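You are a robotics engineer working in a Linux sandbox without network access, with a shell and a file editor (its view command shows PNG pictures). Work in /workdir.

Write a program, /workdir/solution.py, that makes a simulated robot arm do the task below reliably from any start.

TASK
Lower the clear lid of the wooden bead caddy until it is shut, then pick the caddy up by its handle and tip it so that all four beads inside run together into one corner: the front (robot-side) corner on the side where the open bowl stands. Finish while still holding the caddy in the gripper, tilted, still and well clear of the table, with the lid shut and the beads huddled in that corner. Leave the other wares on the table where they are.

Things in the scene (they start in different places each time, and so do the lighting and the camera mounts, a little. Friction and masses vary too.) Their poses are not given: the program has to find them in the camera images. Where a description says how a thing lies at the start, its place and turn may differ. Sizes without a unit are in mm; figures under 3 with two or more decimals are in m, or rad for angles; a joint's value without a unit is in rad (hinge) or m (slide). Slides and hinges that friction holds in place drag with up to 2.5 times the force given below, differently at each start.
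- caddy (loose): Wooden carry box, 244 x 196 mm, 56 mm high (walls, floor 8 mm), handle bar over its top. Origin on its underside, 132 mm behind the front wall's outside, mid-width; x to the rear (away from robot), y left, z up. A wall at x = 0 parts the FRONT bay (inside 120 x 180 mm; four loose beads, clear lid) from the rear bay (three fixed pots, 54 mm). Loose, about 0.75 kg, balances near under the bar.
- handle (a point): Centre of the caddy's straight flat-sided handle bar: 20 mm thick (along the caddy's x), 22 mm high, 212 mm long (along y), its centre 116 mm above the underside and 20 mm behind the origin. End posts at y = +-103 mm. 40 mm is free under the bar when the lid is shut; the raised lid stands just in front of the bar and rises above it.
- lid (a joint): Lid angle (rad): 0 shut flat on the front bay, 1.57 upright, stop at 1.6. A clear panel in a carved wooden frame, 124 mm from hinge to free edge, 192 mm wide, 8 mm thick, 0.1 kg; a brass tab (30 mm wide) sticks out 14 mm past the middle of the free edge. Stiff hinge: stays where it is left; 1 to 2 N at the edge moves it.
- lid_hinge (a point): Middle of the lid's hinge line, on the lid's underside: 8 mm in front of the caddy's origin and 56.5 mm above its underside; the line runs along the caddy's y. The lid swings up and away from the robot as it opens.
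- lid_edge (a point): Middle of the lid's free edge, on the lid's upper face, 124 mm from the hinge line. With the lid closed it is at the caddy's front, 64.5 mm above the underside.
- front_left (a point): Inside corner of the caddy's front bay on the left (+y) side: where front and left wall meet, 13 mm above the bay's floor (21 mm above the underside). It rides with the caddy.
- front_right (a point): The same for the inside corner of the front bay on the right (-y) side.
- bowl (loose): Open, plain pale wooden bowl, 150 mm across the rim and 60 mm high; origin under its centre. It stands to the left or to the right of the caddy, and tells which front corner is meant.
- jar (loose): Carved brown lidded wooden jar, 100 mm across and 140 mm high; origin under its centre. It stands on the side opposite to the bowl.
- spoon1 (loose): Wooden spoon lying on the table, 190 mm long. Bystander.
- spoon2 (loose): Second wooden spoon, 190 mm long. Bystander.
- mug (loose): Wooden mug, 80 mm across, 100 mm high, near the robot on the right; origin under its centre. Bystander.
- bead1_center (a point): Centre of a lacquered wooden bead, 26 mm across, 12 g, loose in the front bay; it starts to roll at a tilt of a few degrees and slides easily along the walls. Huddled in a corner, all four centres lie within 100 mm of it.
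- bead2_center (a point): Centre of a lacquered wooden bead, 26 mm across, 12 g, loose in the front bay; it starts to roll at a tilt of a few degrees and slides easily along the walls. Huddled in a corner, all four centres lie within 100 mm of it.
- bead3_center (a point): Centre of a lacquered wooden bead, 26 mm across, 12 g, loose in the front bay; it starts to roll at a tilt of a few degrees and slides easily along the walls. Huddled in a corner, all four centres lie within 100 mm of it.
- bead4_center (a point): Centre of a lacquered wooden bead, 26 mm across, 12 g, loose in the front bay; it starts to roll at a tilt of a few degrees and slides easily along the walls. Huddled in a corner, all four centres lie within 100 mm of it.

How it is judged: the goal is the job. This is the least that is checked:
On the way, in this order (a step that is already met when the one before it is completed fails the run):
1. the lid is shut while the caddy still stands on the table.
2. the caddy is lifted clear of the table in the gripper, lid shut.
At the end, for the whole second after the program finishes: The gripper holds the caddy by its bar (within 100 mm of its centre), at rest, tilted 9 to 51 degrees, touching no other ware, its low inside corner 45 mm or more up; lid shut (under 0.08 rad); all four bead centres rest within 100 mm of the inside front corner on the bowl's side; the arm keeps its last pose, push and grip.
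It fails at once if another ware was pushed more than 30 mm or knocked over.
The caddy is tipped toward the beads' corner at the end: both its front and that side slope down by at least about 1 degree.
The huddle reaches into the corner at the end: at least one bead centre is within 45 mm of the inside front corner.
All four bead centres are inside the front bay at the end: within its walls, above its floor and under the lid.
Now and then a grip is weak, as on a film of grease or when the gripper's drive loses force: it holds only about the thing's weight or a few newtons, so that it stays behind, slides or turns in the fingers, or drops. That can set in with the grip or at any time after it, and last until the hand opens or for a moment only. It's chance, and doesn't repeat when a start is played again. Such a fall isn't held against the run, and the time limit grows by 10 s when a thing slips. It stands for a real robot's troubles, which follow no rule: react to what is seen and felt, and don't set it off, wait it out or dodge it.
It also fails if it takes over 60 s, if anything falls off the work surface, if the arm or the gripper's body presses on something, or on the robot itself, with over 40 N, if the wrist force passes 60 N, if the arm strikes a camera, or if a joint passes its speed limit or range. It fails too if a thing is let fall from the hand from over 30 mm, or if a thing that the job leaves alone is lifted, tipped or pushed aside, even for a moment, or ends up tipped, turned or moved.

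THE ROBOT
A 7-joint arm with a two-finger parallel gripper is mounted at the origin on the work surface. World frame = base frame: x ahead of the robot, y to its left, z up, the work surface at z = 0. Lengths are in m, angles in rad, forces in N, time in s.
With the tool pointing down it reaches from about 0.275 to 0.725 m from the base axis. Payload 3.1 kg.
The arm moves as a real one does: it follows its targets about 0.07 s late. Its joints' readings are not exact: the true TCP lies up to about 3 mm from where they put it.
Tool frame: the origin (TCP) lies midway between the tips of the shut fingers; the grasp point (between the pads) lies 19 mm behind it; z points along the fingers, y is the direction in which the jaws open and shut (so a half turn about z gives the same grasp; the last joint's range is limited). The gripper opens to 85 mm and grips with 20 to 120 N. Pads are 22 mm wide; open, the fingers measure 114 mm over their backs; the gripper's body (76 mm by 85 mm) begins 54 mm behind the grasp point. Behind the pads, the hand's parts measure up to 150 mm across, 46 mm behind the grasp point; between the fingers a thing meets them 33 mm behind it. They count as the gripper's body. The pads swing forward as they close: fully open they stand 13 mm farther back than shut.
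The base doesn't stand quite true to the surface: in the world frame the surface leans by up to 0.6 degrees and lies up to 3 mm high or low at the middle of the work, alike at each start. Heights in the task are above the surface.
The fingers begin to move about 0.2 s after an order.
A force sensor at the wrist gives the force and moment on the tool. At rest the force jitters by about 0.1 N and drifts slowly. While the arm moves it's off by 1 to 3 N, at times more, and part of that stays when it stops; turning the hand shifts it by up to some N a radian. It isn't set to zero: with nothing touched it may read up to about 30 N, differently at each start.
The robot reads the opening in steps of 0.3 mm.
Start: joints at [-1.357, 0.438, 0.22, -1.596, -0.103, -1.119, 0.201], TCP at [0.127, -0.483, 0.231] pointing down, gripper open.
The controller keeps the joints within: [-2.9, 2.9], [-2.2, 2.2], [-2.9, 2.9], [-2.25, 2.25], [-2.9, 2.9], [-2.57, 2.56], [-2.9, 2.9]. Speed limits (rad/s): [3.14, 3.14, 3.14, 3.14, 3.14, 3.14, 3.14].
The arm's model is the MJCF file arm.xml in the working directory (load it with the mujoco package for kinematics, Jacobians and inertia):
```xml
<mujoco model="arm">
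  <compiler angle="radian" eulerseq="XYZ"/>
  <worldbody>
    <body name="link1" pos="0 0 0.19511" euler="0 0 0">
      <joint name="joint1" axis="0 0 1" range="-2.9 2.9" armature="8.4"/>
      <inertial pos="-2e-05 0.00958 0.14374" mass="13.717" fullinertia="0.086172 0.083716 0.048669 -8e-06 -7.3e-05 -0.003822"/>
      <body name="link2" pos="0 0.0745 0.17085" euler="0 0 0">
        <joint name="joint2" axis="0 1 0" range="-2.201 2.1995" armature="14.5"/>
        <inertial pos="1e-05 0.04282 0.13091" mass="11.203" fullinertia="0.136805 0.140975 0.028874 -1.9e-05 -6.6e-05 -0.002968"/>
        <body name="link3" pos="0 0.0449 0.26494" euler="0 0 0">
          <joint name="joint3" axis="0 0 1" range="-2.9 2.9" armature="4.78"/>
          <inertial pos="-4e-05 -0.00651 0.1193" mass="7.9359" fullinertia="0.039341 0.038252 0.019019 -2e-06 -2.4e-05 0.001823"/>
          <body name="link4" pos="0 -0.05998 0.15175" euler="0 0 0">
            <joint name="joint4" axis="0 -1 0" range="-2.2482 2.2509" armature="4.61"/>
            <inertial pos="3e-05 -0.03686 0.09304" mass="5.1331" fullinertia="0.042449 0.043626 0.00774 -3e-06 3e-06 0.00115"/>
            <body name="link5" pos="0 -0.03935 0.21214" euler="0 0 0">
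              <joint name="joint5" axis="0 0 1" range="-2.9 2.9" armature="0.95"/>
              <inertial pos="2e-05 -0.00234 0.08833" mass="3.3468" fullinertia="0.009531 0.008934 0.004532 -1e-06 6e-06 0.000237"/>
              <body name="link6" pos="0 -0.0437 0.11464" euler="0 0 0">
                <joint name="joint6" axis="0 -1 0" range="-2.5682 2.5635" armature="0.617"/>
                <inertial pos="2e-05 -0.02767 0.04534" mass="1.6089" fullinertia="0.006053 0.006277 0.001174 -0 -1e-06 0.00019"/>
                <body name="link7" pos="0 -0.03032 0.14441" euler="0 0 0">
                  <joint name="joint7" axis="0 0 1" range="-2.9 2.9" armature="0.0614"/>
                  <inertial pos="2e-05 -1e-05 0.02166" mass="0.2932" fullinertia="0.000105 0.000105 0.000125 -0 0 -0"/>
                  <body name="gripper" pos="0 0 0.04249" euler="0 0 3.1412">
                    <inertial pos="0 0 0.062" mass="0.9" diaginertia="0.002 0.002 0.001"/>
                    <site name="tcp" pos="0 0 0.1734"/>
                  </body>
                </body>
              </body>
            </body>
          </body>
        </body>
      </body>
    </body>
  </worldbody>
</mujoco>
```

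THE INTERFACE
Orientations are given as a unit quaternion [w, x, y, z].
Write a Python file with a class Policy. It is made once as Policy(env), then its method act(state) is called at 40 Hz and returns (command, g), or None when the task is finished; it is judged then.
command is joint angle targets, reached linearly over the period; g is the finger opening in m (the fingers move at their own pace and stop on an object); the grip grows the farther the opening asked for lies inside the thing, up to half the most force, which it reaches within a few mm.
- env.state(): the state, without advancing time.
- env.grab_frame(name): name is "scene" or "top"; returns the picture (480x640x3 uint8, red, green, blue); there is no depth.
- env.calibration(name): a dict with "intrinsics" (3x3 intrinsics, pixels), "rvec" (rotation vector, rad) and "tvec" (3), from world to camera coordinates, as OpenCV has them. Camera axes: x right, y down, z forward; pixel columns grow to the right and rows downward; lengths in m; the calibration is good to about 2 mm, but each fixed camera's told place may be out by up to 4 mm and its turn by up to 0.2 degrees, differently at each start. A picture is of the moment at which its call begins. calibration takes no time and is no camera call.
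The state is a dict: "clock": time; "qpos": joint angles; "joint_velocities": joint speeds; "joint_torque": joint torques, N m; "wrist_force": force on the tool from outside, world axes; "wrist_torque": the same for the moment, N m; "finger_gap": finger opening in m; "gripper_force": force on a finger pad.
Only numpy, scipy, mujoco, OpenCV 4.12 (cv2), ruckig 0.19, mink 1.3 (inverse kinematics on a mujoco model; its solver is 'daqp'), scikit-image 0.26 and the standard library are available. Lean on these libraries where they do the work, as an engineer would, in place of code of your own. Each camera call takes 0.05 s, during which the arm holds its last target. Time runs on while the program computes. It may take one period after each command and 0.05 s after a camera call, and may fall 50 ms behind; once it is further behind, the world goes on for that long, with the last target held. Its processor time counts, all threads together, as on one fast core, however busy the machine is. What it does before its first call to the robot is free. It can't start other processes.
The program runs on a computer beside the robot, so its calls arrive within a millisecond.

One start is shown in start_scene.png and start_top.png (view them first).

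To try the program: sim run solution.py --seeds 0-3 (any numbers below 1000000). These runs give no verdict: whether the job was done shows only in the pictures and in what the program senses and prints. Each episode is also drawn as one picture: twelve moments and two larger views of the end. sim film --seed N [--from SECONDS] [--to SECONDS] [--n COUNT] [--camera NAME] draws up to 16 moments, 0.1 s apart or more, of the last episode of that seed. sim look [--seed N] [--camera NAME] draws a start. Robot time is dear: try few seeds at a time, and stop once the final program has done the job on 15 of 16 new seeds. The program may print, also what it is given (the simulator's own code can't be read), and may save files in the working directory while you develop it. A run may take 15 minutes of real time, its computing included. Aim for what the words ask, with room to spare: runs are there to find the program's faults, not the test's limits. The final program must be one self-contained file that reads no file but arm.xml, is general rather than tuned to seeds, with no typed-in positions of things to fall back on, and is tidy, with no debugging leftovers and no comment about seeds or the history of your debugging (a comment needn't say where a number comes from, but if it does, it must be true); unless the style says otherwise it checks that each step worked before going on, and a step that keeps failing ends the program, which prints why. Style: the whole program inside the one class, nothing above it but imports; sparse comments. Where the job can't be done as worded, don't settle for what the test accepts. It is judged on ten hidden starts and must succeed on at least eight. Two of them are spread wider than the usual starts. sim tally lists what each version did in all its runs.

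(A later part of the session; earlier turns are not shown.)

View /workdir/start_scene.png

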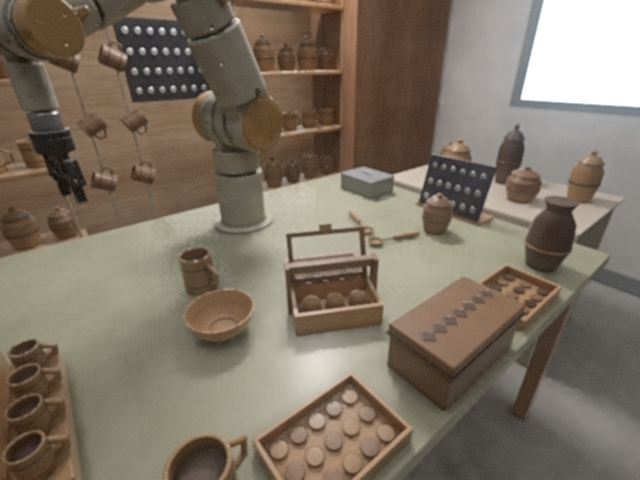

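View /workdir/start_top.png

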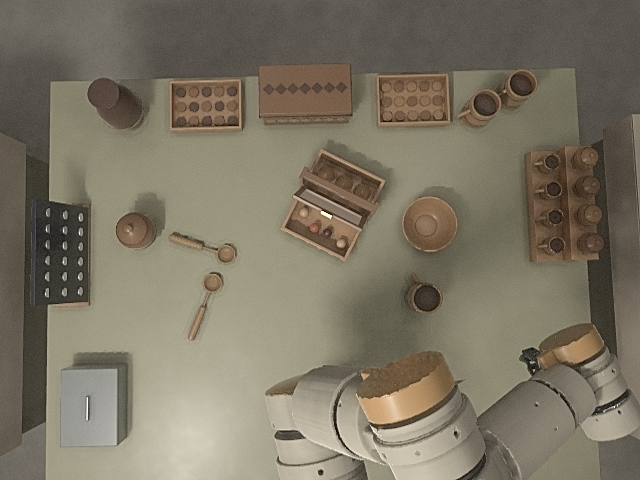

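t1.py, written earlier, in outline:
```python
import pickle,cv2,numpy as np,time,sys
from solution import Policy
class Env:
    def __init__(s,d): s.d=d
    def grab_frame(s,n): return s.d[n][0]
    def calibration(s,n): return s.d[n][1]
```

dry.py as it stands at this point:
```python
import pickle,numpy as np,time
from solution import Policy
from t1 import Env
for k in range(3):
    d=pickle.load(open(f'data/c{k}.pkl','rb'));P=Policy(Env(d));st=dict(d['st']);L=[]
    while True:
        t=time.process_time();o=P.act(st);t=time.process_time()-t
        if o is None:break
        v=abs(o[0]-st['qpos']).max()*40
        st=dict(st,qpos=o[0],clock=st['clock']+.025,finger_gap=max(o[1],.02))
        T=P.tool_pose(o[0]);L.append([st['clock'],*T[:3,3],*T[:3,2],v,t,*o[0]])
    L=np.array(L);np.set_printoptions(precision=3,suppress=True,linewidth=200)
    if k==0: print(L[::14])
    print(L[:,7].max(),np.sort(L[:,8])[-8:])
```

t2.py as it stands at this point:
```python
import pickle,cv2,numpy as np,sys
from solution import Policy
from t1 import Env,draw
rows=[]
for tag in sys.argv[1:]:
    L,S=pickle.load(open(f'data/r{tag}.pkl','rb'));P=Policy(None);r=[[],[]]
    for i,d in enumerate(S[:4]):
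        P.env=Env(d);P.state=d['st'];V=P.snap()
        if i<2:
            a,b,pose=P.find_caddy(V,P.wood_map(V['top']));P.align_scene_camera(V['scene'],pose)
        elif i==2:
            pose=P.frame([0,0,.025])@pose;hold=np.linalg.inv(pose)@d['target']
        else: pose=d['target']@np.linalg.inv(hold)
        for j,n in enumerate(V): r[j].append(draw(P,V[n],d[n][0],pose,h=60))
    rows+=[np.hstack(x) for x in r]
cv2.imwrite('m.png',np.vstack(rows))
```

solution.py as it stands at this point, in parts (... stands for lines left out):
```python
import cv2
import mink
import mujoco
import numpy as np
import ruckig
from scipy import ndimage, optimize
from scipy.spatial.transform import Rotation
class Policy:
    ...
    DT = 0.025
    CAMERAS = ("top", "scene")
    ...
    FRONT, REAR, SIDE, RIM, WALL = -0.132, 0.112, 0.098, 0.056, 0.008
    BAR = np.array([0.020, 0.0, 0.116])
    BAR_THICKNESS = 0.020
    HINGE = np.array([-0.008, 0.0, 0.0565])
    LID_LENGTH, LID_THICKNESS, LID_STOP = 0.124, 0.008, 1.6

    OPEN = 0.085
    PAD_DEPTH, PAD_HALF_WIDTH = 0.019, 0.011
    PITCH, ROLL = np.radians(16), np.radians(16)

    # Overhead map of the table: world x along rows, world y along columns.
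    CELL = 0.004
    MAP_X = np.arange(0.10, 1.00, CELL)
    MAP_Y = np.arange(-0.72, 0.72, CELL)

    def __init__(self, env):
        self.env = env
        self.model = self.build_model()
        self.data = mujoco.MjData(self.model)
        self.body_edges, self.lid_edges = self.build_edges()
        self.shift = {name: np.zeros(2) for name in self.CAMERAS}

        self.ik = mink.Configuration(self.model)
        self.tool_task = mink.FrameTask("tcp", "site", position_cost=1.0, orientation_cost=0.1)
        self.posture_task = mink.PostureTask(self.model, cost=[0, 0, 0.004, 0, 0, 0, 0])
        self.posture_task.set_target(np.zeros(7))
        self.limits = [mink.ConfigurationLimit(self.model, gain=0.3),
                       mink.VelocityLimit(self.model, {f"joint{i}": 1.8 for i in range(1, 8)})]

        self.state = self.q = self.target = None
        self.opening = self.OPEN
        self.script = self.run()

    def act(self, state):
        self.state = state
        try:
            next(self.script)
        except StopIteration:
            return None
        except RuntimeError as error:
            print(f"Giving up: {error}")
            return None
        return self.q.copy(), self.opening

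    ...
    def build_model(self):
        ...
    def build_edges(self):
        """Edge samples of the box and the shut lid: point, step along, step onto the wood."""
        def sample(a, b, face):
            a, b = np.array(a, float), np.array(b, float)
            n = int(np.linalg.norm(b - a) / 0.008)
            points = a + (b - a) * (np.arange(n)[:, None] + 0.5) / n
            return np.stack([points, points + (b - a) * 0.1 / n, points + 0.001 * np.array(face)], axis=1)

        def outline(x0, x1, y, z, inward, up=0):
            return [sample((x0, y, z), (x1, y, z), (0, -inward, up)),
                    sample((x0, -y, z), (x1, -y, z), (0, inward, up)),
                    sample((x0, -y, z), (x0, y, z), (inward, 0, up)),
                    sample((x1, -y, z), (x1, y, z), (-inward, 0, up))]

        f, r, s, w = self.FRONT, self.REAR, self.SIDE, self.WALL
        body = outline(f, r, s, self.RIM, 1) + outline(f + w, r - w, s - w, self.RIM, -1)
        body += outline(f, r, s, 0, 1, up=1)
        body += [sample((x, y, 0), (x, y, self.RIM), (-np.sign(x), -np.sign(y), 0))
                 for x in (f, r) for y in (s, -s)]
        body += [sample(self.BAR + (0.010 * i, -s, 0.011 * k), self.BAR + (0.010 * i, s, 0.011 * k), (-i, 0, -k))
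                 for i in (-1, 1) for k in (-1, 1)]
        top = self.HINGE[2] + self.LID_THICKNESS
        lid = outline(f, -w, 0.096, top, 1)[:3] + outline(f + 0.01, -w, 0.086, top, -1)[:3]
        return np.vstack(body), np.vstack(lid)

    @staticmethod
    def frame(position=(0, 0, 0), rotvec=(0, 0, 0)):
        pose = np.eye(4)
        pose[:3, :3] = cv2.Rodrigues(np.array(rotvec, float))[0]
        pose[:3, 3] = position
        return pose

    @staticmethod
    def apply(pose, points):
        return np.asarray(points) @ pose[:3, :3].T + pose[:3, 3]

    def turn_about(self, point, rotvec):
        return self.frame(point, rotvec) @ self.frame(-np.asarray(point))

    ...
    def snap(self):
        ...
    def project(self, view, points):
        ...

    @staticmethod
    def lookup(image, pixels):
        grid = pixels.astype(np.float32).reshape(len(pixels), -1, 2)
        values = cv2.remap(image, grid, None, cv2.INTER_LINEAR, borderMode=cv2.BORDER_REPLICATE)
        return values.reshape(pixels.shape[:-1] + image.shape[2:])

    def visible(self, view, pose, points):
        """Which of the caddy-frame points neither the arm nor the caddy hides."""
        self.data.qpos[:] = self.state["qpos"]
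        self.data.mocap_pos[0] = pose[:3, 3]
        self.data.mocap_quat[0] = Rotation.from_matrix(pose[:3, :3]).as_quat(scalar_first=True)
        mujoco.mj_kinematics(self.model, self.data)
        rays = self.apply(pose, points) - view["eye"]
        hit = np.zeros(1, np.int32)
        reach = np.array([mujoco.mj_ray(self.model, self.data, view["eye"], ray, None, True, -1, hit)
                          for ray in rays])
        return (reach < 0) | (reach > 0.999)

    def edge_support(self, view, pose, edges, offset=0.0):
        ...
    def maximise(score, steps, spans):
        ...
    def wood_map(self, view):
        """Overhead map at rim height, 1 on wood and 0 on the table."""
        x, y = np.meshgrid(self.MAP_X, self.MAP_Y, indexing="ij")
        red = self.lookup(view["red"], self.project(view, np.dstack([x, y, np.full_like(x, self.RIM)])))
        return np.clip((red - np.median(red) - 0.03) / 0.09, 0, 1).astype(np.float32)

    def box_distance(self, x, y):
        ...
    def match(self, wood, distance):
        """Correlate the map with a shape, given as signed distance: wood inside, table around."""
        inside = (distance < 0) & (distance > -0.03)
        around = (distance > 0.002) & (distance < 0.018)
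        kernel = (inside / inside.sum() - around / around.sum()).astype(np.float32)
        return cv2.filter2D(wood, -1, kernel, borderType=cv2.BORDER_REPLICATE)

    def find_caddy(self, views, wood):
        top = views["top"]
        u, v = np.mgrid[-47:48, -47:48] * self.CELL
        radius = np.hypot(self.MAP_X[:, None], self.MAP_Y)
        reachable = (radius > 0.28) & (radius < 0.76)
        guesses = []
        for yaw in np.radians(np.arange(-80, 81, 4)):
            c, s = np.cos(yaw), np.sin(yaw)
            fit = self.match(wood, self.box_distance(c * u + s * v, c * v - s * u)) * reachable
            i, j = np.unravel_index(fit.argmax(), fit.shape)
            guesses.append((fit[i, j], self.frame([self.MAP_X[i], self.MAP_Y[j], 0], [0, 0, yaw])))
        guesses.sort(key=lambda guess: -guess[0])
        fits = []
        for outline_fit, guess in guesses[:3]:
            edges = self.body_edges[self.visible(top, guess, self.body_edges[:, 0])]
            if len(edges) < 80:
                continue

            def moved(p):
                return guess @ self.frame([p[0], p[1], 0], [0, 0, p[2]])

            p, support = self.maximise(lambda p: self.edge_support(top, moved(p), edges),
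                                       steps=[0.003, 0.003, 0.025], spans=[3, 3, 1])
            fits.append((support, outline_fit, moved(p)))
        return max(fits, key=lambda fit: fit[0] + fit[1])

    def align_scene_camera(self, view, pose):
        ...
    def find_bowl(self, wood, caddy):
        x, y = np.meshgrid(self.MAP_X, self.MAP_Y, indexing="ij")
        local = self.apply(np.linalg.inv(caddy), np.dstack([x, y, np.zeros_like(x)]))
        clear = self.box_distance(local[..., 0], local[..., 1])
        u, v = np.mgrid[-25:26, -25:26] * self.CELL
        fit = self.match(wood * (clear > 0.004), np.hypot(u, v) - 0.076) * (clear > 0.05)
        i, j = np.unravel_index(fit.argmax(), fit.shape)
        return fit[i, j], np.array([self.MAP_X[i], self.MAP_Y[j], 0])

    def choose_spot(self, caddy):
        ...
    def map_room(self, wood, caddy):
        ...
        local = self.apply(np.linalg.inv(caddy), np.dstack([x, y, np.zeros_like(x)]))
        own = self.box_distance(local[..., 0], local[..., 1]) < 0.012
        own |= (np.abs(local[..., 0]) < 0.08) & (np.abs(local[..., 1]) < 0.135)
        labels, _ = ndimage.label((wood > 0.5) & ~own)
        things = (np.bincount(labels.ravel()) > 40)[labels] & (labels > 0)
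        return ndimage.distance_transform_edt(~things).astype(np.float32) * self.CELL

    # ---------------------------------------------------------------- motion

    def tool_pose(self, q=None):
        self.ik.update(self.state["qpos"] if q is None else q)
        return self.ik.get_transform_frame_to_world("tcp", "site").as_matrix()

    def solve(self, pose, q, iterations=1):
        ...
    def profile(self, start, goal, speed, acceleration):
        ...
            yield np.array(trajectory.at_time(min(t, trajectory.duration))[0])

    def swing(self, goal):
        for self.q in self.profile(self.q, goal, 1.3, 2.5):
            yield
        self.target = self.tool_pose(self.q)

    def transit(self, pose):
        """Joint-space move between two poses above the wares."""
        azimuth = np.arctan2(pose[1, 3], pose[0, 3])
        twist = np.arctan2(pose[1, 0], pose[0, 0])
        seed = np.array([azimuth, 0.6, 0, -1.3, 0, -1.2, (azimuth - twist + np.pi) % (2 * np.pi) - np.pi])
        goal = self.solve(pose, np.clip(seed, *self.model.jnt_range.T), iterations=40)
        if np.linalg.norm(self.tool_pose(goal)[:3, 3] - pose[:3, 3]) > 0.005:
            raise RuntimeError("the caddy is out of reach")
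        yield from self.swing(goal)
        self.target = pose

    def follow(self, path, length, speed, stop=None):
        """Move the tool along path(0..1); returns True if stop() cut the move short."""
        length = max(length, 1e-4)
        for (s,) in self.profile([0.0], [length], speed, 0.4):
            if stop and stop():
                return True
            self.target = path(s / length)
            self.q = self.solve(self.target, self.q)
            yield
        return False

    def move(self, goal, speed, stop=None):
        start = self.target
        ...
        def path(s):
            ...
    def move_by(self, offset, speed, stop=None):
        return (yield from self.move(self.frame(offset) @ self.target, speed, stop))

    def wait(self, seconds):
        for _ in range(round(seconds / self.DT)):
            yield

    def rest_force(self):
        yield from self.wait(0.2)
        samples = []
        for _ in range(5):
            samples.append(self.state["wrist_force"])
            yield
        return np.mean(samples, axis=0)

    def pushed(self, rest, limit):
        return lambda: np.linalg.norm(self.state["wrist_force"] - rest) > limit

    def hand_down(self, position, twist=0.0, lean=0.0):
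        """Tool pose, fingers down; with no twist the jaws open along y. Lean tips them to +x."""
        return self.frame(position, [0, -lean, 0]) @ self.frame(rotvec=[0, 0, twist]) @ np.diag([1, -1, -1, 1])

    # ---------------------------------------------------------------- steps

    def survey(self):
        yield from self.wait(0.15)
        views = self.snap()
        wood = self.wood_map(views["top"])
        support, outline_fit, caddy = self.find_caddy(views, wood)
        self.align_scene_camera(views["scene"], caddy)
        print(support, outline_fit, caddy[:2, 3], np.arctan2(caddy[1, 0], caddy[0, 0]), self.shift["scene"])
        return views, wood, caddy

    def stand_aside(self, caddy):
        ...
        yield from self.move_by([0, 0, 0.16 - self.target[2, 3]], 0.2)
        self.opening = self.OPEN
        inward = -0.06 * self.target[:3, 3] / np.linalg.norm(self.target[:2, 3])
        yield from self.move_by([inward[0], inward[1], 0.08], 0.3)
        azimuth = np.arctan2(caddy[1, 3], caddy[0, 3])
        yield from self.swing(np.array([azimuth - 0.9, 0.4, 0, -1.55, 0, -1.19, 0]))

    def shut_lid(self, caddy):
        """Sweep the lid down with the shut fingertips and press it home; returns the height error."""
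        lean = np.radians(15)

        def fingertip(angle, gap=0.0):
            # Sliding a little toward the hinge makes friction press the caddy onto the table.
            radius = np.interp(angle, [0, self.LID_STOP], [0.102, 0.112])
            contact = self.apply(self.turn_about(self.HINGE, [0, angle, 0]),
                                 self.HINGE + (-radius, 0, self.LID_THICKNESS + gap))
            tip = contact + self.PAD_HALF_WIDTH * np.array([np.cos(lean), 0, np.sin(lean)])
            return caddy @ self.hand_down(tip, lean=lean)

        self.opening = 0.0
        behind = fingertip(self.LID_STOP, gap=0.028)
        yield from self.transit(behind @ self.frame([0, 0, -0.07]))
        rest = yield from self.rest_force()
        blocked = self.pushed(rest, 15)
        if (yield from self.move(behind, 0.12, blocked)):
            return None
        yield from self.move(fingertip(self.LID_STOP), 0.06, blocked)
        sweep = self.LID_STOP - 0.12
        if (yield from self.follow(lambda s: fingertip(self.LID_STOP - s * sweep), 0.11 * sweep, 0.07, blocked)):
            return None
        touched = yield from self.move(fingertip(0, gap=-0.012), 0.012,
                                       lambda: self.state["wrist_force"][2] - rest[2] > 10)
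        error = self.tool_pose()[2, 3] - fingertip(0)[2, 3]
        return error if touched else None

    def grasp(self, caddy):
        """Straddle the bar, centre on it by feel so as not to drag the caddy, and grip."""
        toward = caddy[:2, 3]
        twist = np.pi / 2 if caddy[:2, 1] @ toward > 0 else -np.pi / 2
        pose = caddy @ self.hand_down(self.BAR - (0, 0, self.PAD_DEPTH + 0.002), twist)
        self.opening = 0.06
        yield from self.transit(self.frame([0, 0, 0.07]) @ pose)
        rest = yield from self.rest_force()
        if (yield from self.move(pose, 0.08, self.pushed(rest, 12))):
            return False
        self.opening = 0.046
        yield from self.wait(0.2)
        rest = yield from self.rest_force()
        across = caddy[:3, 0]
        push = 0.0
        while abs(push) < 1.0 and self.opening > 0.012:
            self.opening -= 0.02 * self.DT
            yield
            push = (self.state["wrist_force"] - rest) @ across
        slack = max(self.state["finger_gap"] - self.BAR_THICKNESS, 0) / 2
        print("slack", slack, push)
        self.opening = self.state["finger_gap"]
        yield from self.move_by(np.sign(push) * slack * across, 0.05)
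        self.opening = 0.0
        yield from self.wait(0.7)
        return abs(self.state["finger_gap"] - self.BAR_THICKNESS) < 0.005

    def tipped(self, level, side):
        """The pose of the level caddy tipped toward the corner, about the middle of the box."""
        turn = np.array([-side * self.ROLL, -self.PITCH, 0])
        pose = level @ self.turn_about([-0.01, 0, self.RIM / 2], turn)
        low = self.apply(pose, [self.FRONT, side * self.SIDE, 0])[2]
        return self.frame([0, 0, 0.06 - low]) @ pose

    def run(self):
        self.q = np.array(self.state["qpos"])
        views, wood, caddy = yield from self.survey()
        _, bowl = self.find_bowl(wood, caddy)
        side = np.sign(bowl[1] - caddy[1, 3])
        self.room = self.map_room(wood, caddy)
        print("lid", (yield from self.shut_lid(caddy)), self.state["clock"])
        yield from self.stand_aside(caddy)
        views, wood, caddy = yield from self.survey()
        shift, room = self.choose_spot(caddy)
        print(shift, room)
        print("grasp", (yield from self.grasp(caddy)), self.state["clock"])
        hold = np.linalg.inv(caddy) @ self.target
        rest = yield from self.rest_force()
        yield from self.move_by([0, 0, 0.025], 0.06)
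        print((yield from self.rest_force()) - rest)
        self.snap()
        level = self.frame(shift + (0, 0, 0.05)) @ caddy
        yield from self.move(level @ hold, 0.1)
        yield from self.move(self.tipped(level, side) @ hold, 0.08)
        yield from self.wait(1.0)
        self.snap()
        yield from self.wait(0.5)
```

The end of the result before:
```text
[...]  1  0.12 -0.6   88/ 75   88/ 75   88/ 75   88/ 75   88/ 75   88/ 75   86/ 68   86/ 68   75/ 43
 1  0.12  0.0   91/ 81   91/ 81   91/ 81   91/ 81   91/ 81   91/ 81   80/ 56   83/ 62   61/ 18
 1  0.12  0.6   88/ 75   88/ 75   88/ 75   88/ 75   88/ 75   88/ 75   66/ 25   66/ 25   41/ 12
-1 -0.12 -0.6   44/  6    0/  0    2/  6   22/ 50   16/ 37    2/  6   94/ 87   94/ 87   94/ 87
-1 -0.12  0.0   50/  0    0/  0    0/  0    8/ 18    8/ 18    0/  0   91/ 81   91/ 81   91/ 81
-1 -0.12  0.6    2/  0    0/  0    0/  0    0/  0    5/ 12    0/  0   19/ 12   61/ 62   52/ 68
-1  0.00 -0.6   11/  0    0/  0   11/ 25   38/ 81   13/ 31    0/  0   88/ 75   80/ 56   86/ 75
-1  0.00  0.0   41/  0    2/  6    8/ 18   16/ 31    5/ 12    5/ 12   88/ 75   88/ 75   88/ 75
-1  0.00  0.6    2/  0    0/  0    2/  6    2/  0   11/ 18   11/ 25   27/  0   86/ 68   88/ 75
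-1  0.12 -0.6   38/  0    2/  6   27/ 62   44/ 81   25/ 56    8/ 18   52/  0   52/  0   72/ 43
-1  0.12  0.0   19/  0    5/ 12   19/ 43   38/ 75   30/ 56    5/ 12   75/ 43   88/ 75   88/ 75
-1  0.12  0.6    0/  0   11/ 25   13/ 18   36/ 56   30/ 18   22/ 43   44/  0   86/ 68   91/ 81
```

```bash
cd /workdir; python - <<'E'
s=open('solution.py').read()
def cut(a,b,new):
    global s
    i=s.index(a); j=s.index(b,i) if b else len(s); s=s[:i]+new+s[j:]
def rep(a,b):
    global s
    assert a in s,a; s=s.replace(a,b)
rep("self.body_edges, self.lid_edges = self.build_edges()","self.open_edges, self.shut_edges = self.build_edges()")
rep('"""Edge samples of the box and the shut lid: point, step along, step onto the wood."""','"""The caddy\'s edges with the lid open and shut, as (point, step along, step onto wood)."""')
cut('        f, r, s, w = self.FRONT','    @staticmethod\n    def frame','''        f, r, s, w = self.FRONT, self.REAR, self.SIDE, self.WALL
        rim = np.vstack(outline(f, r, s, self.RIM, 1) + outline(f + w, r - w, s - w, self.RIM, -1))
        body = outline(f, r, s, 0, 1, up=1)
        body += [sample((x, y, 0), (x, y, self.RIM), (-np.sign(x), -np.sign(y), 0))
                 for x in (f, r) for y in (s, -s)]
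        for i, k in ((-1, -1), (-1, 1), (1, -1), (1, 1)):
            middle = self.BAR + (0.010 * i, 0, 0.011 * k)
            body.append(sample(middle - (0, s, 0), middle + (0, s, 0), (-i, 0, -k)))
        top = self.HINGE[2] + self.LID_THICKNESS
        lid = outline(f, -w, 0.096, top, 1)[:3] + outline(f + 0.012, -0.020, 0.084, top, -1)
        return np.vstack(body + [rim]), np.vstack(body + lid + [rim[rim[:, 0, 0] > 0]])

''')
cut('    def find_caddy','    # ---------------------------------------------------------------- motion','''    def find_caddy(self, view, wood, edges):
        u, v = np.mgrid[-47:48, -47:48] * self.CELL
        radius = np.hypot(self.MAP_X[:, None], self.MAP_Y)
        reachable = (radius > 0.28) & (radius < 0.76)
        guesses = []
        for yaw in np.radians(np.arange(-80, 81, 4)):
            c, s = np.cos(yaw), np.sin(yaw)
            fit = self.match(wood, self.box_distance(c * u + s * v, c * v - s * u)) * reachable
            i, j = np.unravel_index(fit.argmax(), fit.shape)
            guesses.append((fit[i, j], self.frame([self.MAP_X[i], self.MAP_Y[j], 0], [0, 0, yaw])))
        outline_fit, guess = max(guesses, key=lambda pair: pair[0])
        edges = self.visible(view, guess, edges)

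        def moved(p):
            return guess @ self.frame([p[0], p[1], 0], [0, 0, p[2]])

        p, support = self.maximise(lambda p: self.edge_support(view, moved(p), edges),
                                   steps=[0.003, 0.003, 0.025], spans=[4, 4, 3])
        print("caddy", outline_fit, support, moved(p)[:2, 3], np.arctan2(moved(p)[1, 0], moved(p)[0, 0]))
        return moved(p) if outline_fit > 0.45 and support > 0.25 else None

    def align_scene_camera(self, view, caddy, edges):
        """Shift the scene picture so that both cameras agree on where the caddy is."""
        self.shift["scene"] = np.zeros(2)
        edges = self.visible(view, caddy, edges)
        self.shift["scene"], _ = self.maximise(lambda d: self.edge_support(view, caddy, edges, d),
                                               steps=[1.0, 1.0], spans=[6, 6])

    def other_things(self, wood, caddy):
        """The wood map without the caddy."""
        x, y, _ = np.moveaxis(self.apply(np.linalg.inv(caddy), self.map_points), 2, 0)
        handle = (np.abs(x - self.BAR[0]) < 0.05) & (np.abs(y) < 0.13)
        return wood * ((self.box_distance(x, y) > 0.012) & ~handle)

    def find_bowl_side(self, things, caddy):
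        u, v = np.mgrid[-25:26, -25:26] * self.CELL
        disc = np.hypot(u, v) - 0.076
        fit = self.match(things, disc) * (np.linalg.norm(self.map_points, axis=2) < 0.9)
        bowl = self.map_points[np.unravel_index(fit.argmax(), fit.shape)]
        print("bowl", fit.max(), bowl)
        if fit.max() < 0.6:
            raise RuntimeError("the bowl is not to be seen")
        return np.sign(bowl[1] - caddy[1, 3])

    def choose_spot(self, things, caddy):
        """A pose near the caddy, along a free path, where a fall would hit nothing."""
        labels, _ = ndimage.label(things > 0.5)
        solid = (np.bincount(labels.ravel()) > 40)[labels] & (labels > 0)
        room = ndimage.distance_transform_edt(~solid).astype(np.float32) * self.CELL
        u, v = np.mgrid[-47:48, -47:48] * self.CELL
        local = np.dstack([u, v, np.zeros_like(u)]) @ caddy[:3, :3]
        room = cv2.erode(room, (self.box_distance(local[..., 0], local[..., 1]) < 0.003).astype(np.uint8))
        shifts = np.mgrid[-20:9, -18:19, 0:1].reshape(3, -1).T * 0.01
        paths = caddy[:3, 3] + np.linspace(0, 1, 30)[:, None, None] * shifts
        cells = (paths - self.map_points[0, 0])[..., :2] / self.CELL
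        clearance = ndimage.map_coordinates(room, np.moveaxis(cells, 2, 0), order=1)
        squeeze = np.maximum(np.minimum(clearance[0], 0.02) - clearance.min(axis=0), 0)
        radius = np.linalg.norm(paths[-1], axis=1)
        awkward = np.maximum(np.abs(radius - 0.55) - 0.07, 0)
        value = np.minimum(clearance[-1], 0.08) - 10 * squeeze - awkward - 0.1 * np.linalg.norm(shifts, axis=1)
        print("spot", shifts[value.argmax()], clearance[[0, -1], value.argmax()])
        return self.frame(shifts[value.argmax()]) @ caddy

    def find_held_caddy(self):
        """The caddy's pose in the hand, with how far it has sunk and turned since the grasp."""
        views = list(self.snap().values())
        expected = self.tool_pose() @ np.linalg.inv(self.hold)

        def moved(p):
            return expected @ self.frame([p[2], p[3], -p[1]]) @ self.turn_about(self.BAR, [p[0], 0, 0])

        def scorer(p):
            seen = [(view, self.visible(view, moved(p), self.shut_edges)) for view in views]
            total = sum(len(edges) for _, edges in seen)
            return lambda d: sum(self.edge_support(view, moved(p + d), edges) * len(edges) / total
                                 for view, edges in seen if len(edges))

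        fits = []
        for turn in np.radians([0, 9 * self.side, 18 * self.side]):
            start = np.array([turn, 0.006, 0, 0])
            d, support = self.maximise(scorer(start), steps=[0.04, 0.004, 0.003, 0.003], spans=[2, 3, 1, 1])
            fits.append((support, start + d))
        support, p = max(fits, key=lambda fit: fit[0])
        print("held", round(self.state["clock"], 2), np.round([f[0] for f in fits], 2), np.round(p * [57.3, 1e3, 1e3, 1e3], 1))
        return moved(p), p[1], abs(p[0])

''')
rep('''    def visible(self, view, pose, points):
        """Which of the caddy-frame points neither the arm nor the caddy hides."""''','''    def visible(self, view, pose, edges):
        """The edge samples that neither the arm nor the caddy itself hides."""''')
rep("rays = self.apply(pose, points)","rays = self.apply(pose, edges[:, 0])")
rep("return (reach < 0) | (reach > 0.999)","return edges[(reach < 0) | (reach > 0.999)]")
rep('''        x, y = np.meshgrid(self.MAP_X, self.MAP_Y, indexing="ij")
        red = self.lookup(view["red"], self.project(view, np.dstack([x, y, np.full_like(x, self.RIM)])))''','''        red = self.lookup(view["red"], self.project(view, self.map_points))''')
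rep('''        self.shift = {name''','''        self.map_points = np.stack(np.meshgrid(self.MAP_X, self.MAP_Y, self.RIM, indexing="ij"), -1)[:, :, 0]
        self.shift = {name''')
rep('''            if stop and stop():
                return True''','''            if stop and stop():
                self.q, self.target = np.array(self.state["qpos"]), self.tool_pose()
                return True''')
rep("    PITCH, ROLL = np.radians(16), np.radians(16)\n","""    CARRY_HEIGHT, HOLD_HEIGHT = 0.05, 0.06
    # (front, side) slopes. The first aims the beads at the corner, so they pile up and don't line a wall.
    TILTS = np.radians([(6, 17), (14, 18)])
    ATTEMPTS = 4
""")
rep("        self.state = self.q = self.target = None\n","        self.state = self.q = self.target = None\n        self.hold = self.side = None\n")
cut('    def transit','    def follow','''    def joints_for(self, pose):
        azimuth = np.arctan2(pose[1, 3], pose[0, 3])
        twist = np.arctan2(pose[1, 0], pose[0, 0])
        seed = np.array([azimuth, 0.6, 0, -1.3, 0, -1.2, (azimuth - twist + np.pi) % (2 * np.pi) - np.pi])
        return self.solve(pose, np.clip(seed, *self.model.jnt_range.T), iterations=30)

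    def reaches(self, pose):
        reached = self.tool_pose(self.joints_for(pose))
        return np.linalg.norm(reached[:3, :3] - pose[:3, :3]) < 0.02

    def transit(self, pose):
        """Joint-space move between two poses above the wares."""
        goal = self.joints_for(pose)
        if np.linalg.norm(self.tool_pose(goal)[:3, 3] - pose[:3, 3]) > 0.005:
            raise RuntimeError("the caddy is out of reach")
        yield from self.swing(goal)

    def swivel_elbow(self, angle):
        self.posture_task.set_target(np.array([0, 0, angle, 0, 0, 0, 0]))

''')
rep("        self.posture_task.set_target(np.zeros(7))\n","        self.swivel_elbow(0)\n")
cut('    def survey','    def shut_lid','''    def survey(self, edges):
        """Find the standing caddy; also returns the map of the other things."""
        for _ in range(3):
            yield from self.wait(0.15)
            views = self.snap()
            wood = self.wood_map(views["top"])
            caddy = self.find_caddy(views["top"], wood, edges)
            if caddy is not None:
                self.align_scene_camera(views["scene"], caddy, edges)
                yield
                return caddy, self.other_things(wood, caddy)
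        raise RuntimeError("the caddy is not to be seen standing on the table")

    def stand_aside(self):
        """Rise above the wares and swing out of the cameras' way."""
        x, y, z = self.target[:3, 3]
        if z < 0.14:
            yield from self.move_by([0, 0, 0.14 - z], 0.2)
        yield from self.move_by([-0.08 * x, -0.08 * y, max(0.23 - self.target[2, 3], 0.02)], 0.3)
        self.swivel_elbow(0)
        yield from self.swing(np.array([np.arctan2(y, x) - 0.85, 0.4, 0, -1.55, 0, -1.19, 0]))

''')
rep('press it home; returns the height error."""','press it home; True if it bottoms out."""')
rep("            return None\n        yield from self.move(fingertip(self.LID_STOP), 0.06, blocked)\n","            return False\n        if (yield from self.move(fingertip(self.LID_STOP), 0.06, blocked)):\n            return False\n")
cut("        sweep = self.LID_STOP",None,'''        sweep = self.LID_STOP - 0.1
        if (yield from self.follow(lambda s: fingertip(self.LID_STOP - s * sweep), 0.11 * sweep, 0.07, blocked)):
            return False
        touched = yield from self.move(fingertip(0, gap=-0.016), 0.012,
                                       lambda: self.state["wrist_force"][2] - rest[2] > 10)
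        print("lid", touched, self.target[2, 3] - fingertip(0)[2, 3])
        return touched and self.target[2, 3] - fingertip(0)[2, 3] < 0.005

    def holding(self):
        return abs(self.state["finger_gap"] - self.BAR_THICKNESS) < 0.005

    def grasp(self, caddy):
        """Straddle the bar, centre on it by feel so as not to drag the caddy, and grip."""
        twist = np.pi / 2 if caddy[:2, 1] @ caddy[:2, 3] > 0 else -np.pi / 2
        upright = self.hand_down(self.BAR - (0, 0, self.PAD_DEPTH + 0.002), twist)
        # Leaning toward the bowl's side keeps the forearm from hiding the beads later.
        for lean in np.radians([15, 10, 5, 0]):
            pose = caddy @ self.turn_about(self.BAR, [-self.side * lean, 0, 0]) @ upright
            if self.reaches(self.frame([0, 0, 0.03]) @ pose):
                break
        self.opening = 0.064
        yield from self.transit(self.frame([0, 0, 0.07]) @ pose)
        rest = yield from self.rest_force()
        if (yield from self.move(pose, 0.07, self.pushed(rest, 12))):
            return False
        self.opening = 0.046
        yield from self.wait(0.2)
        rest = yield from self.rest_force()
        across = caddy[:3, 0]
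        push = 0.0
        while abs(push) < 1.0 and self.opening > 0.012:
            self.opening -= 0.02 * self.DT
            yield
            push = (self.state["wrist_force"] - rest) @ across
        slack = max(self.state["finger_gap"] - self.BAR_THICKNESS, 0) / 2
        print("slack", slack, push, lean)
        yield from self.move_by(np.sign(push) * slack * across, 0.05)
        self.opening = 0.0
        yield from self.wait(0.6)
        self.hold = np.linalg.inv(caddy) @ self.tool_pose()
        self.empty_force = rest
        return self.holding() and self.state["gripper_force"] > 20

    def carry(self, caddy, speed):
        """Bring the held caddy to a pose; False if it leaves the fingers."""
        return not (yield from self.move(caddy @ self.hold, speed, lambda: not self.holding()))

    def sits_firmly(self):
        _, sunk, turned = self.find_held_caddy()
        yield
        return self.holding() and sunk < 0.008 and turned < np.radians(5)

    def lift(self, caddy):
        if not (yield from self.carry(self.frame([0, 0, 0.025]) @ caddy, 0.05)):
            return False
        weight = (self.empty_force - (yield from self.rest_force()))[2]
        print("weight", weight)
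        return weight > 3.5 and (yield from self.sits_firmly())

    def tip(self, spot):
        """Carry the caddy over the free spot, tip it there and see that it stays so."""
        if not (yield from self.carry(self.frame([0, 0, self.CARRY_HEIGHT]) @ spot, 0.12)):
            return False
        self.swivel_elbow(-0.6 * self.side)
        for pitch, roll in self.TILTS:
            pose = spot @ self.turn_about([-0.01, 0, self.RIM / 2], [-self.side * roll, -pitch, 0])
            lowest = self.apply(pose, [self.FRONT, self.side * self.SIDE, 0])[2]
            if not (yield from self.carry(self.frame([0, 0, self.HOLD_HEIGHT - lowest]) @ pose, 0.08)):
                return False
        yield from self.wait(0.8)
        for _ in range(4):
            before = yield from self.average("wrist_torque", 0.3)
            if not self.holding() or not (yield from self.sits_firmly()):
                return False
            change = np.linalg.norm((yield from self.average("wrist_torque", 0.3)) - before)
            print("change", change)
            if change < 0.04 and self.holding() and self.state["gripper_force"] > 20:
                return True
        return False

    def set_down(self):
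        """Level a caddy that has slipped and lower it until the table bears it."""
        for _ in range(3):
            yield from self.wait(0.2)
            if not self.holding():
                return
            caddy, _, _ = self.find_held_caddy()
            yield
            if caddy[2, 2] > np.cos(np.radians(3)):
                break
            level = self.frame(rotvec=[0, 0, np.arctan2(caddy[1, 0], caddy[0, 0])])
            level[:3, 3] = caddy[:3, 3]
            level[2, 3] = min(caddy[2, 3], self.CARRY_HEIGHT)
            yield from self.move(level @ np.linalg.inv(caddy) @ self.tool_pose(), 0.1, lambda: not self.holding())
            caddy = level
        rest = self.state["wrist_force"][2]

        def landed():
            return not self.holding() or self.state["wrist_force"][2] - rest > 9

        height = max(caddy[2, 3], 0.0)
        slow = min(height, 0.008)
        if not (yield from self.move_by([0, 0, slow - height], 0.03, landed)):
            yield from self.move_by([0, 0, -slow - 0.006], 0.012, landed)

    def run(self):
        self.q, self.target = np.array(self.state["qpos"]), self.tool_pose()
        caddy, things = yield from self.survey(self.open_edges)
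        self.side = self.find_bowl_side(things, caddy)
        lid_shut = False
        for _ in range(self.ATTEMPTS):
            if not lid_shut:
                lid_shut = yield from self.shut_lid(caddy)
                yield from self.stand_aside()
                caddy, things = yield from self.survey(self.shut_edges if lid_shut else self.open_edges)
            if lid_shut:
                spot = self.choose_spot(things, caddy)
                if not (yield from self.grasp(caddy)):
                    trouble = "no firm grip on the bar"
                elif not (yield from self.lift(caddy)):
                    trouble = "the caddy slipped as it was lifted"
                    yield from self.set_down()
                elif not (yield from self.tip(spot)):
                    trouble = "the caddy slipped in the air"
                    yield from self.set_down()
                    # A fall may have jolted the lid open.
                    lid_shut = self.holding()
                else:
                    print("Holding the caddy tipped to its front", "left" if self.side > 0 else "right")
                    return
                self.opening = 0.064
                yield from self.wait(0.6)
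                yield from self.stand_aside()
                caddy, things = yield from self.survey(self.shut_edges)
            else:
                trouble = "the lid did not shut"
            print(f"{self.state['clock']:.1f} s: {trouble}")
        raise RuntimeError(f"{self.ATTEMPTS} attempts failed, last: {trouble}")
''')
cut('    def rest_force','    def pushed','''    def average(self, key, seconds):
        samples = []
        for _ in range(round(seconds / self.DT)):
            yield
            samples.append(self.state[key])
        return np.mean(samples, axis=0)

    def rest_force(self):
        yield from self.wait(0.2)
        return (yield from self.average("wrist_force", 0.125))

''')
rep("self.hold = self.side = None","self.hold = self.side = self.empty_force = None")
open('solution.py','w').write(s)
E
cat > t3.py <<'E'
import pickle,numpy as np,time
from solution import Policy
from t1 import Env
for tag,side in(('25820',1),('10209',-1)):
    L,S=pickle.load(open(f'data/r{tag}.pkl','rb'));P=Policy(None);P.side=side
    for i,d in enumerate(S):
        P.env=Env(d);P.state=d['st'];t=time.process_time()
        if i<2:
            g=P.survey(P.shut_edges if i else P.open_edges)
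            try:
                while 1: next(g)
            except StopIteration as e: c,th=e.value
            P.find_bowl_side(th,c);P.choose_spot(th,c)
        else:
            if i==2: P.hold=h=np.linalg.inv(P.frame([0,0,.025])@c)@d['target']
            for tr,dz in((0,0),(8,0),(16,0),(0,.008),(0,.015),(12,.01)):
                P.hold=P.frame([0,0,-dz])@P.turn_about(P.BAR,[side*np.radians(tr),0,0]);P.hold=np.linalg.inv(np.linalg.inv(h)@np.linalg.inv(P.hold));print(tr,dz,end=' ');P.find_held_caddy()
        print('t',time.process_time()-t)
E
python t3.py
```

```text
caddy 0.78365314 0.5609554722644124 [ 0.59360821 -0.08798967] -0.6433093652482789
bowl 0.95640326 [0.612 0.38  0.056]
spot [-0.03  0.11  0.  ] [0.00990586 0.07649353]
t 0.7713804180000001
caddy 0.64733785 0.5224251426309396 [ 0.59055268 -0.08433821] -0.6480723411375228
bowl 0.95715773 [0.612 0.38  0.056]
spot [-0.02  0.1   0.  ] [0.01022795 0.07603198]
t 0.9738240130000002
0 0 held 20.13 [0.41 0.41 0.4 ] [-0.7  2.  -0.1  1. ]
8 0 held 20.13 [0.41 0.4  0.41] [ 7.1  2.  -0.3  1.4]
16 0 held 20.13 [0.4  0.41 0.4 ] [15.3  1.5 -0.1  1.5]
0 0.008 held 20.13 [0.41 0.41 0.4 ] [-0.7 10.1 -0.1  0.9]
0 0.015 held 20.13 [0.41 0.41 0.31] [-0.6 17.1 -0.2  0.9]
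12 0.01 held 20.13 [0.4  0.42 0.41] [11.3 11.9 -0.3  1.2]
t 7.6543860640000005
0 0 held 24.48 [0.37 0.37 0.33] [-0.7  3.1  0.8  0.8]
8 0 held 24.48 [0.37 0.37 0.3 ] [7.3 3.  0.7 1.3]
16 0 held 24.48 [0.32 0.37 0.37] [15.2  2.7  0.7  1.8]
0 0.008 held 24.48 [0.37 0.37 0.3 ] [-0.8 11.   0.8  0.9]
0 0.015 held 24.48 [0.38 0.38 0.2 ] [-0.7 18.3  0.8  1.1]
12 0.01 held 24.48 [0.3  0.37 0.37] [11.3 12.9  0.7  1.7]
t 8.766117738
caddy 0.7667556 0.630328334521944 [0.61398401 0.17811026] 0.09810658744180657
bowl 0.92532885 [ 0.572 -0.344  0.056]
spot [-0.01 -0.14  0.  ] [0.02934595 0.06401599]
t 0.827455012999998
caddy 0.67220604 0.5452804952662514 [0.61466495 0.17789121] 0.0969126810831503
bowl 0.76274425 [ 0.572 -0.34   0.056]
spot [-0.02 -0.17  0.  ] [0.02991976 0.07333505]
t 0.9152547569999996
0 0 held 20.44 [0.44 0.42 0.41] [-0.3  1.9  0.1 -0.8]
8 0 held 20.44 [0.43 0.44 0.42] [-8.4  1.8  0.  -0.8]
16 0 held 20.44 [0.44 0.43 0.44] [-16.    1.3   0.2  -1.1]
0 0.008 held 20.44 [0.44 0.43 0.41] [-0.3  9.8  0.1 -0.7]
0 0.015 held 20.44 [0.44 0.43 0.42] [-0.5 17.2  0.  -0.5]
12 0.01 held 20.44 [0.43 0.43 0.43] [-12.3  11.6  -0.   -1. ]
t 8.49751608
0 0 held 24.42 [0.51 0.52 0.31] [ 0.3  2.1  1.7 -1.3]
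8 0 held 24.42 [0.51 0.51 0.52] [-7.7  2.   1.7 -1.6]
16 0 held 24.42 [0.51 0.52 0.51] [-15.7   1.6   1.7  -2. ]
0 0.008 held 24.42 [0.51 0.52 0.51] [ 0.3 10.   1.8 -1.4]
0 0.015 held 24.42 [0.51 0.53 0.47] [ 0.3 17.1  1.7 -1.3]
12 0.01 held 24.42 [0.52 0.51 0.51] [-11.6  11.7   1.8  -1.8]
t 10.498134951
```

```bash
cd /workdir; python - <<'E'
s=open('solution.py').read()
def rep(a,b):
    global s
    assert a in s,a; s=s.replace(a,b)
rep("also returns the map of the other things","also returns the wood map")
rep("return caddy, self.other_things(wood, caddy)","return caddy, wood")
rep("        caddy, things = yield from self.survey(self.open_edges)\n","        caddy, wood = yield from self.survey(self.open_edges)\n        things = self.other_things(wood, caddy)\n")
rep("caddy, things = yield","caddy, _ = yield")
rep('''        for turn in np.radians([0, 9 * self.side, 18 * self.side]):
            start = np.array([turn, 0.006, 0, 0])
            d, support = self.maximise(scorer(start), steps=[0.04, 0.004, 0.003, 0.003], spans=[2, 3, 1, 1])
            fits.append((support, start + d))
''','''        for turn in np.radians([0, 9, 18]) * self.side:
            start = np.array([turn, 0.010, 0, 0])
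            d, support = self.maximise(scorer(start), steps=[0.03, 0.004, 0.003, 0.003], spans=[3, 4, 0, 0])
            fits.append((support, start + d))
''')
open('solution.py','w').write(s)
E
python t3.py | grep held; cat > dry.py <<'E'
import numpy as np,itertools,io,contextlib
from solution import Policy
from multiprocessing import Pool
def run(a):
    x,y,yaw,side=a
    class M(Policy):
        def survey(s,e):
            yield
            return s.frame([x,y,0],[0,0,yaw]),np.zeros(s.map_points.shape[:2],np.float32)
        def find_bowl_side(s,*a): return side
        def find_held_caddy(s): return None,0,0
        def shut_lid(s,c):
            yield from super().shut_lid(c); return True
        def lift(s,c):
            yield from super().lift(c); return True
        def swing(s,g):
            for _ in super().swing(g):
                T=s.tool_pose(s.q);s.dip=min(s.dip,T[2,3]) if not s.n else s.dip;s.dip2=min(s.dip2,T[2,3]);yield
            s.n+=1
    P=M(None);P.dip=P.dip2=9;P.n=0
    st=dict(clock=0,qpos=np.array([-1.357,.438,.22,-1.596,-.103,-1.119,.201]),wrist_force=np.zeros(3),wrist_torque=np.zeros(3),finger_gap=.085,gripper_force=60);L=[]
    with contextlib.redirect_stdout(io.StringIO()) as f:
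      while (o:=P.act(st)) is not None:
        v=abs(o[0]-st['qpos']).max()*40
        st=dict(st,qpos=o[0],clock=st['clock']+.025,finger_gap=max(o[1],.02))
        T=P.tool_pose(o[0]);low=T[2,3]<.2 and P.n in(1,3)
        L.append([v,low*np.linalg.norm(T[:3,3]-P.target[:3,3])*1e3*(not P.script.gi_yieldfrom or 1),np.degrees(np.linalg.norm(T[:3,:3]-P.target[:3,:3])/1.414)*low,*o[0]])
    L=np.array(L);C=P.tool_pose(P.q)@np.linalg.inv(P.hold) if P.hold is not None else np.eye(4)
    return f"{a} T{st['clock']:.0f} v{L[:,0].max():.1f} dip{P.dip:.3f},{P.dip2:.3f} q5 {abs(L[:,7]).max():.2f} q7 {abs(L[:,9]).max():.2f} q4 {L[:,6].max():.2f} q3 {L[-1,5]:.2f} tilt{np.degrees(C[2,:2]).round()} {f.getvalue().splitlines()[-1][:12]}"
for r in Pool(4).map(run,list(itertools.product((.5,.62,.68),(-.2,.2),(-.8,0.,.8),(1,-1)))): print(r)
E
python dry.py
```

```text
0 0 held 20.13 [0.4 0.4 0.4] [-0.7  2.  -0.1  1. ]
8 0 held 20.13 [0.41 0.4  0.4 ] [ 7.3  1.9 -0.1  1.2]
16 0 held 20.13 [0.4  0.41 0.4 ] [15.1  1.5 -0.1  1.7]
0 0.008 held 20.13 [0.41 0.41 0.4 ] [-0.3  9.8 -0.3  0.1]
0 0.015 held 20.13 [0.41 0.41 0.27] [-0.7 17.1 -0.1  1. ]
12 0.01 held 20.13 [0.4  0.42 0.41] [11.2 11.9 -0.4  1.5]
0 0 held 24.48 [0.37 0.3  0.25] [-0.7  3.3  0.8  1. ]
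8 0 held 24.48 [0.37 0.37 0.3 ] [7.3 3.  0.8 1.5]
16 0 held 24.48 [0.29 0.37 0.37] [15.2  3.   0.7  2.1]
0 0.008 held 24.48 [0.37 0.34 0.24] [-0.7 11.2  0.8  0.9]
0 0.015 held 24.48 [0.38 0.3  0.21] [-0.8 18.   0.9  1.1]
12 0.01 held 24.48 [0.37 0.37 0.37] [11.3 12.9  0.8  1.7]
0 0 held 20.44 [0.44 0.42 0.41] [-0.4  2.1 -0.  -0.6]
8 0 held 20.44 [0.43 0.44 0.42] [-8.3  1.7  0.  -0.9]
16 0 held 20.44 [0.44 0.43 0.44] [-16.3   1.5   0.1  -1.3]
0 0.008 held 20.44 [0.44 0.43 0.41] [-0.3  9.8  0.1 -0.7]
0 0.015 held 20.44 [0.44 0.43 0.41] [-0.3 16.9  0.1 -0.7]
12 0.01 held 20.44 [0.43 0.43 0.43] [-12.2  11.8   0.1  -0.9]
0 0 held 24.42 [0.51 0.51 0.45] [ 0.4  2.   1.7 -1.4]
8 0 held 24.42 [0.51 0.51 0.51] [-7.7  1.9  1.8 -1.7]
16 0 held 24.42 [0.51 0.51 0.51] [-15.7   1.6   1.7  -1.9]
0 0.008 held 24.42 [0.51 0.52 0.44] [ 0.3 10.   2.  -1.4]
0 0.015 held 24.42 [0.51 0.53 0.47] [ 0.3 17.1  2.  -1.4]
12 0.01 held 24.42 [0.52 0.51 0.51] [-11.6  11.8   1.6  -1.8]
(0.5, -0.2, -0.8, 1) T24 v1.3 dip0.229,0.166 q5 0.51 q7 1.25 q4 -0.93 q3 -0.64 tilt[ 14. -18.] Holding the 
(0.5, -0.2, -0.8, -1) T24 v1.3 dip0.229,0.166 q5 0.59 q7 1.84 q4 -1.46 q3 0.59 tilt[14. 18.] Holding the 
(0.5, -0.2, 0.0, 1) T24 v1.3 dip0.229,0.166 q5 0.39 q7 1.88 q4 -1.53 q3 -0.71 tilt[ 14. -18.] Holding the 
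(0.5, -0.2, 0.0, -1) T24 v1.3 dip0.229,0.166 q5 0.39 q7 1.13 q4 -1.19 q3 0.59 tilt[14. 18.] Holding the 
(0.5, -0.2, 0.8, 1) T25 v1.3 dip0.230,0.166 q5 0.38 q7 1.73 q4 -1.41 q3 -0.33 tilt[ 14. -18.] Holding the 
(0.5, -0.2, 0.8, -1) T25 v1.3 dip0.230,0.166 q5 0.38 q7 1.73 q4 -0.61 q3 0.62 tilt[14. 18.] Holding the 
(0.5, 0.2, -0.8, 1) T25 v1.7 dip0.229,0.166 q5 0.44 q7 2.01 q4 -0.40 q3 -0.10 tilt[ 14. -17.] Holding the 
(0.5, 0.2, -0.8, -1) T25 v1.3 dip0.229,0.166 q5 0.44 q7 2.01 q4 -1.50 q3 -0.21 tilt[13. 18.] Holding the 
(0.5, 0.2, 0.0, 1) T25 v1.3 dip0.228,0.166 q5 0.46 q7 1.16 q4 -0.97 q3 -0.64 tilt[ 14. -18.] Holding the 
(0.5, 0.2, 0.0, -1) T25 v1.3 dip0.228,0.166 q5 0.58 q7 1.86 q4 -1.44 q3 0.59 tilt[14. 18.] Holding the 
(0.5, 0.2, 0.8, 1) T25 v1.3 dip0.229,0.166 q5 0.41 q7 1.85 q4 -1.54 q3 -0.71 tilt[ 14. -18.] Holding the 
(0.5, 0.2, 0.8, -1) T24 v1.3 dip0.229,0.166 q5 0.41 q7 1.10 q4 -1.18 q3 0.59 tilt[14. 18.] Holding the 
(0.62, -0.2, -0.8, 1) T24 v1.3 dip0.231,0.166 q5 0.41 q7 1.14 q4 -0.40 q3 -0.52 tilt[ 14. -18.] Holding the 
(0.62, -0.2, -0.8, -1) T24 v1.3 dip0.231,0.166 q5 0.41 q7 1.56 q4 -1.02 q3 0.59 tilt[14. 18.] Holding the 
(0.62, -0.2, 0.0, 1) T24 v1.3 dip0.231,0.166 q5 0.30 q7 1.77 q4 -1.01 q3 -0.68 tilt[ 14. -18.] Holding the 
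(0.62, -0.2, 0.0, -1) T24 v1.3 dip0.231,0.166 q5 0.28 q7 1.31 q4 -0.59 q3 0.57 tilt[14. 18.] Holding the 
(0.62, -0.2, 0.8, 1) T25 v1.3 dip0.231,0.166 q5 0.32 q7 1.52 q4 -0.96 q3 -0.40 tilt[ 14. -18.] Holding the 
(0.62, -0.2, 0.8, -1) T25 v1.8 dip0.231,0.166 q5 1.18 q7 1.52 q4 -0.40 q3 1.86 tilt[15. 15.] Holding the 
(0.62, 0.2, -0.8, 1) T25 v1.8 dip0.231,0.166 q5 1.58 q7 1.74 q4 -0.40 q3 1.40 tilt[ 15. -13.] Holding the 
(0.62, 0.2, -0.8, -1) T25 v1.3 dip0.231,0.166 q5 0.36 q7 1.74 q4 -1.03 q3 0.08 tilt[13. 18.] Holding the 
(0.62, 0.2, 0.0, 1) T25 v1.3 dip0.231,0.166 q5 0.32 q7 1.07 q4 -0.56 q3 -0.65 tilt[ 14. -18.] Holding the 
(0.62, 0.2, 0.0, -1) T25 v1.3 dip0.231,0.166 q5 0.39 q7 1.72 q4 -0.93 q3 0.58 tilt[14. 18.] Holding the 
(0.62, 0.2, 0.8, 1) T25 v1.3 dip0.231,0.166 q5 0.30 q7 1.59 q4 -1.09 q3 -0.69 tilt[ 14. -18.] Holding the 
(0.62, 0.2, 0.8, -1) T24 v1.3 dip0.231,0.166 q5 0.29 q7 1.17 q4 -0.48 q3 0.56 tilt[14. 18.] Holding the 
(0.68, -0.2, -0.8, 1) T25 v1.3 dip0.231,0.165 q5 0.63 q7 1.05 q4 -0.40 q3 -0.65 tilt[ 14. -18.] Holding the 
(0.68, -0.2, -0.8, -1) T25 v1.3 dip0.231,0.166 q5 0.41 q7 1.57 q4 -0.69 q3 0.58 tilt[14. 18.] Holding the 
(0.68, -0.2, 0.0, 1) T25 v1.3 dip0.231,0.166 q5 0.37 q7 1.76 q4 -0.60 q3 -0.69 tilt[ 14. -18.] Holding the 
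(0.68, -0.2, 0.0, -1) T25 v1.4 dip0.231,0.166 q5 0.64 q7 1.44 q4 -0.40 q3 0.58 tilt[14. 18.] Holding the 
(0.68, -0.2, 0.8, 1) T25 v1.3 dip0.231,0.166 q5 0.32 q7 1.42 q4 -0.64 q3 -0.41 tilt[ 14. -18.] Holding the 
(0.68, -0.2, 0.8, -1) T25 v1.3 dip0.231,0.165 q5 0.61 q7 1.42 q4 -0.40 q3 0.82 tilt[14. 17.] Holding the 
(0.68, 0.2, -0.8, 1) T25 v1.8 dip0.231,0.165 q5 0.86 q7 1.62 q4 -0.40 q3 0.50 tilt[ 14. -17.] Holding the 
(0.68, 0.2, -0.8, -1) T25 v1.3 dip0.231,0.166 q5 0.32 q7 1.62 q4 -0.68 q3 0.08 tilt[13. 18.] Holding the 
(0.68, 0.2, 0.0, 1) T25 v1.3 dip0.231,0.165 q5 0.79 q7 1.11 q4 -0.40 q3 -0.65 tilt[ 14. -18.] Holding the 
(0.68, 0.2, 0.0, -1) T25 v1.3 dip0.231,0.166 q5 0.39 q7 1.72 q4 -0.52 q3 0.58 tilt[14. 18.] Holding the 
(0.68, 0.2, 0.8, 1) T25 v1.3 dip0.231,0.166 q5 0.33 q7 1.58 q4 -0.77 q3 -0.69 tilt[ 14. -18.] Holding the 
(0.68, 0.2, 0.8, -1) T25 v1.4 dip0.231,0.165 q5 0.73 q7 1.24 q4 -0.40 q3 0.58 tilt[14. 18.] Holding the
```

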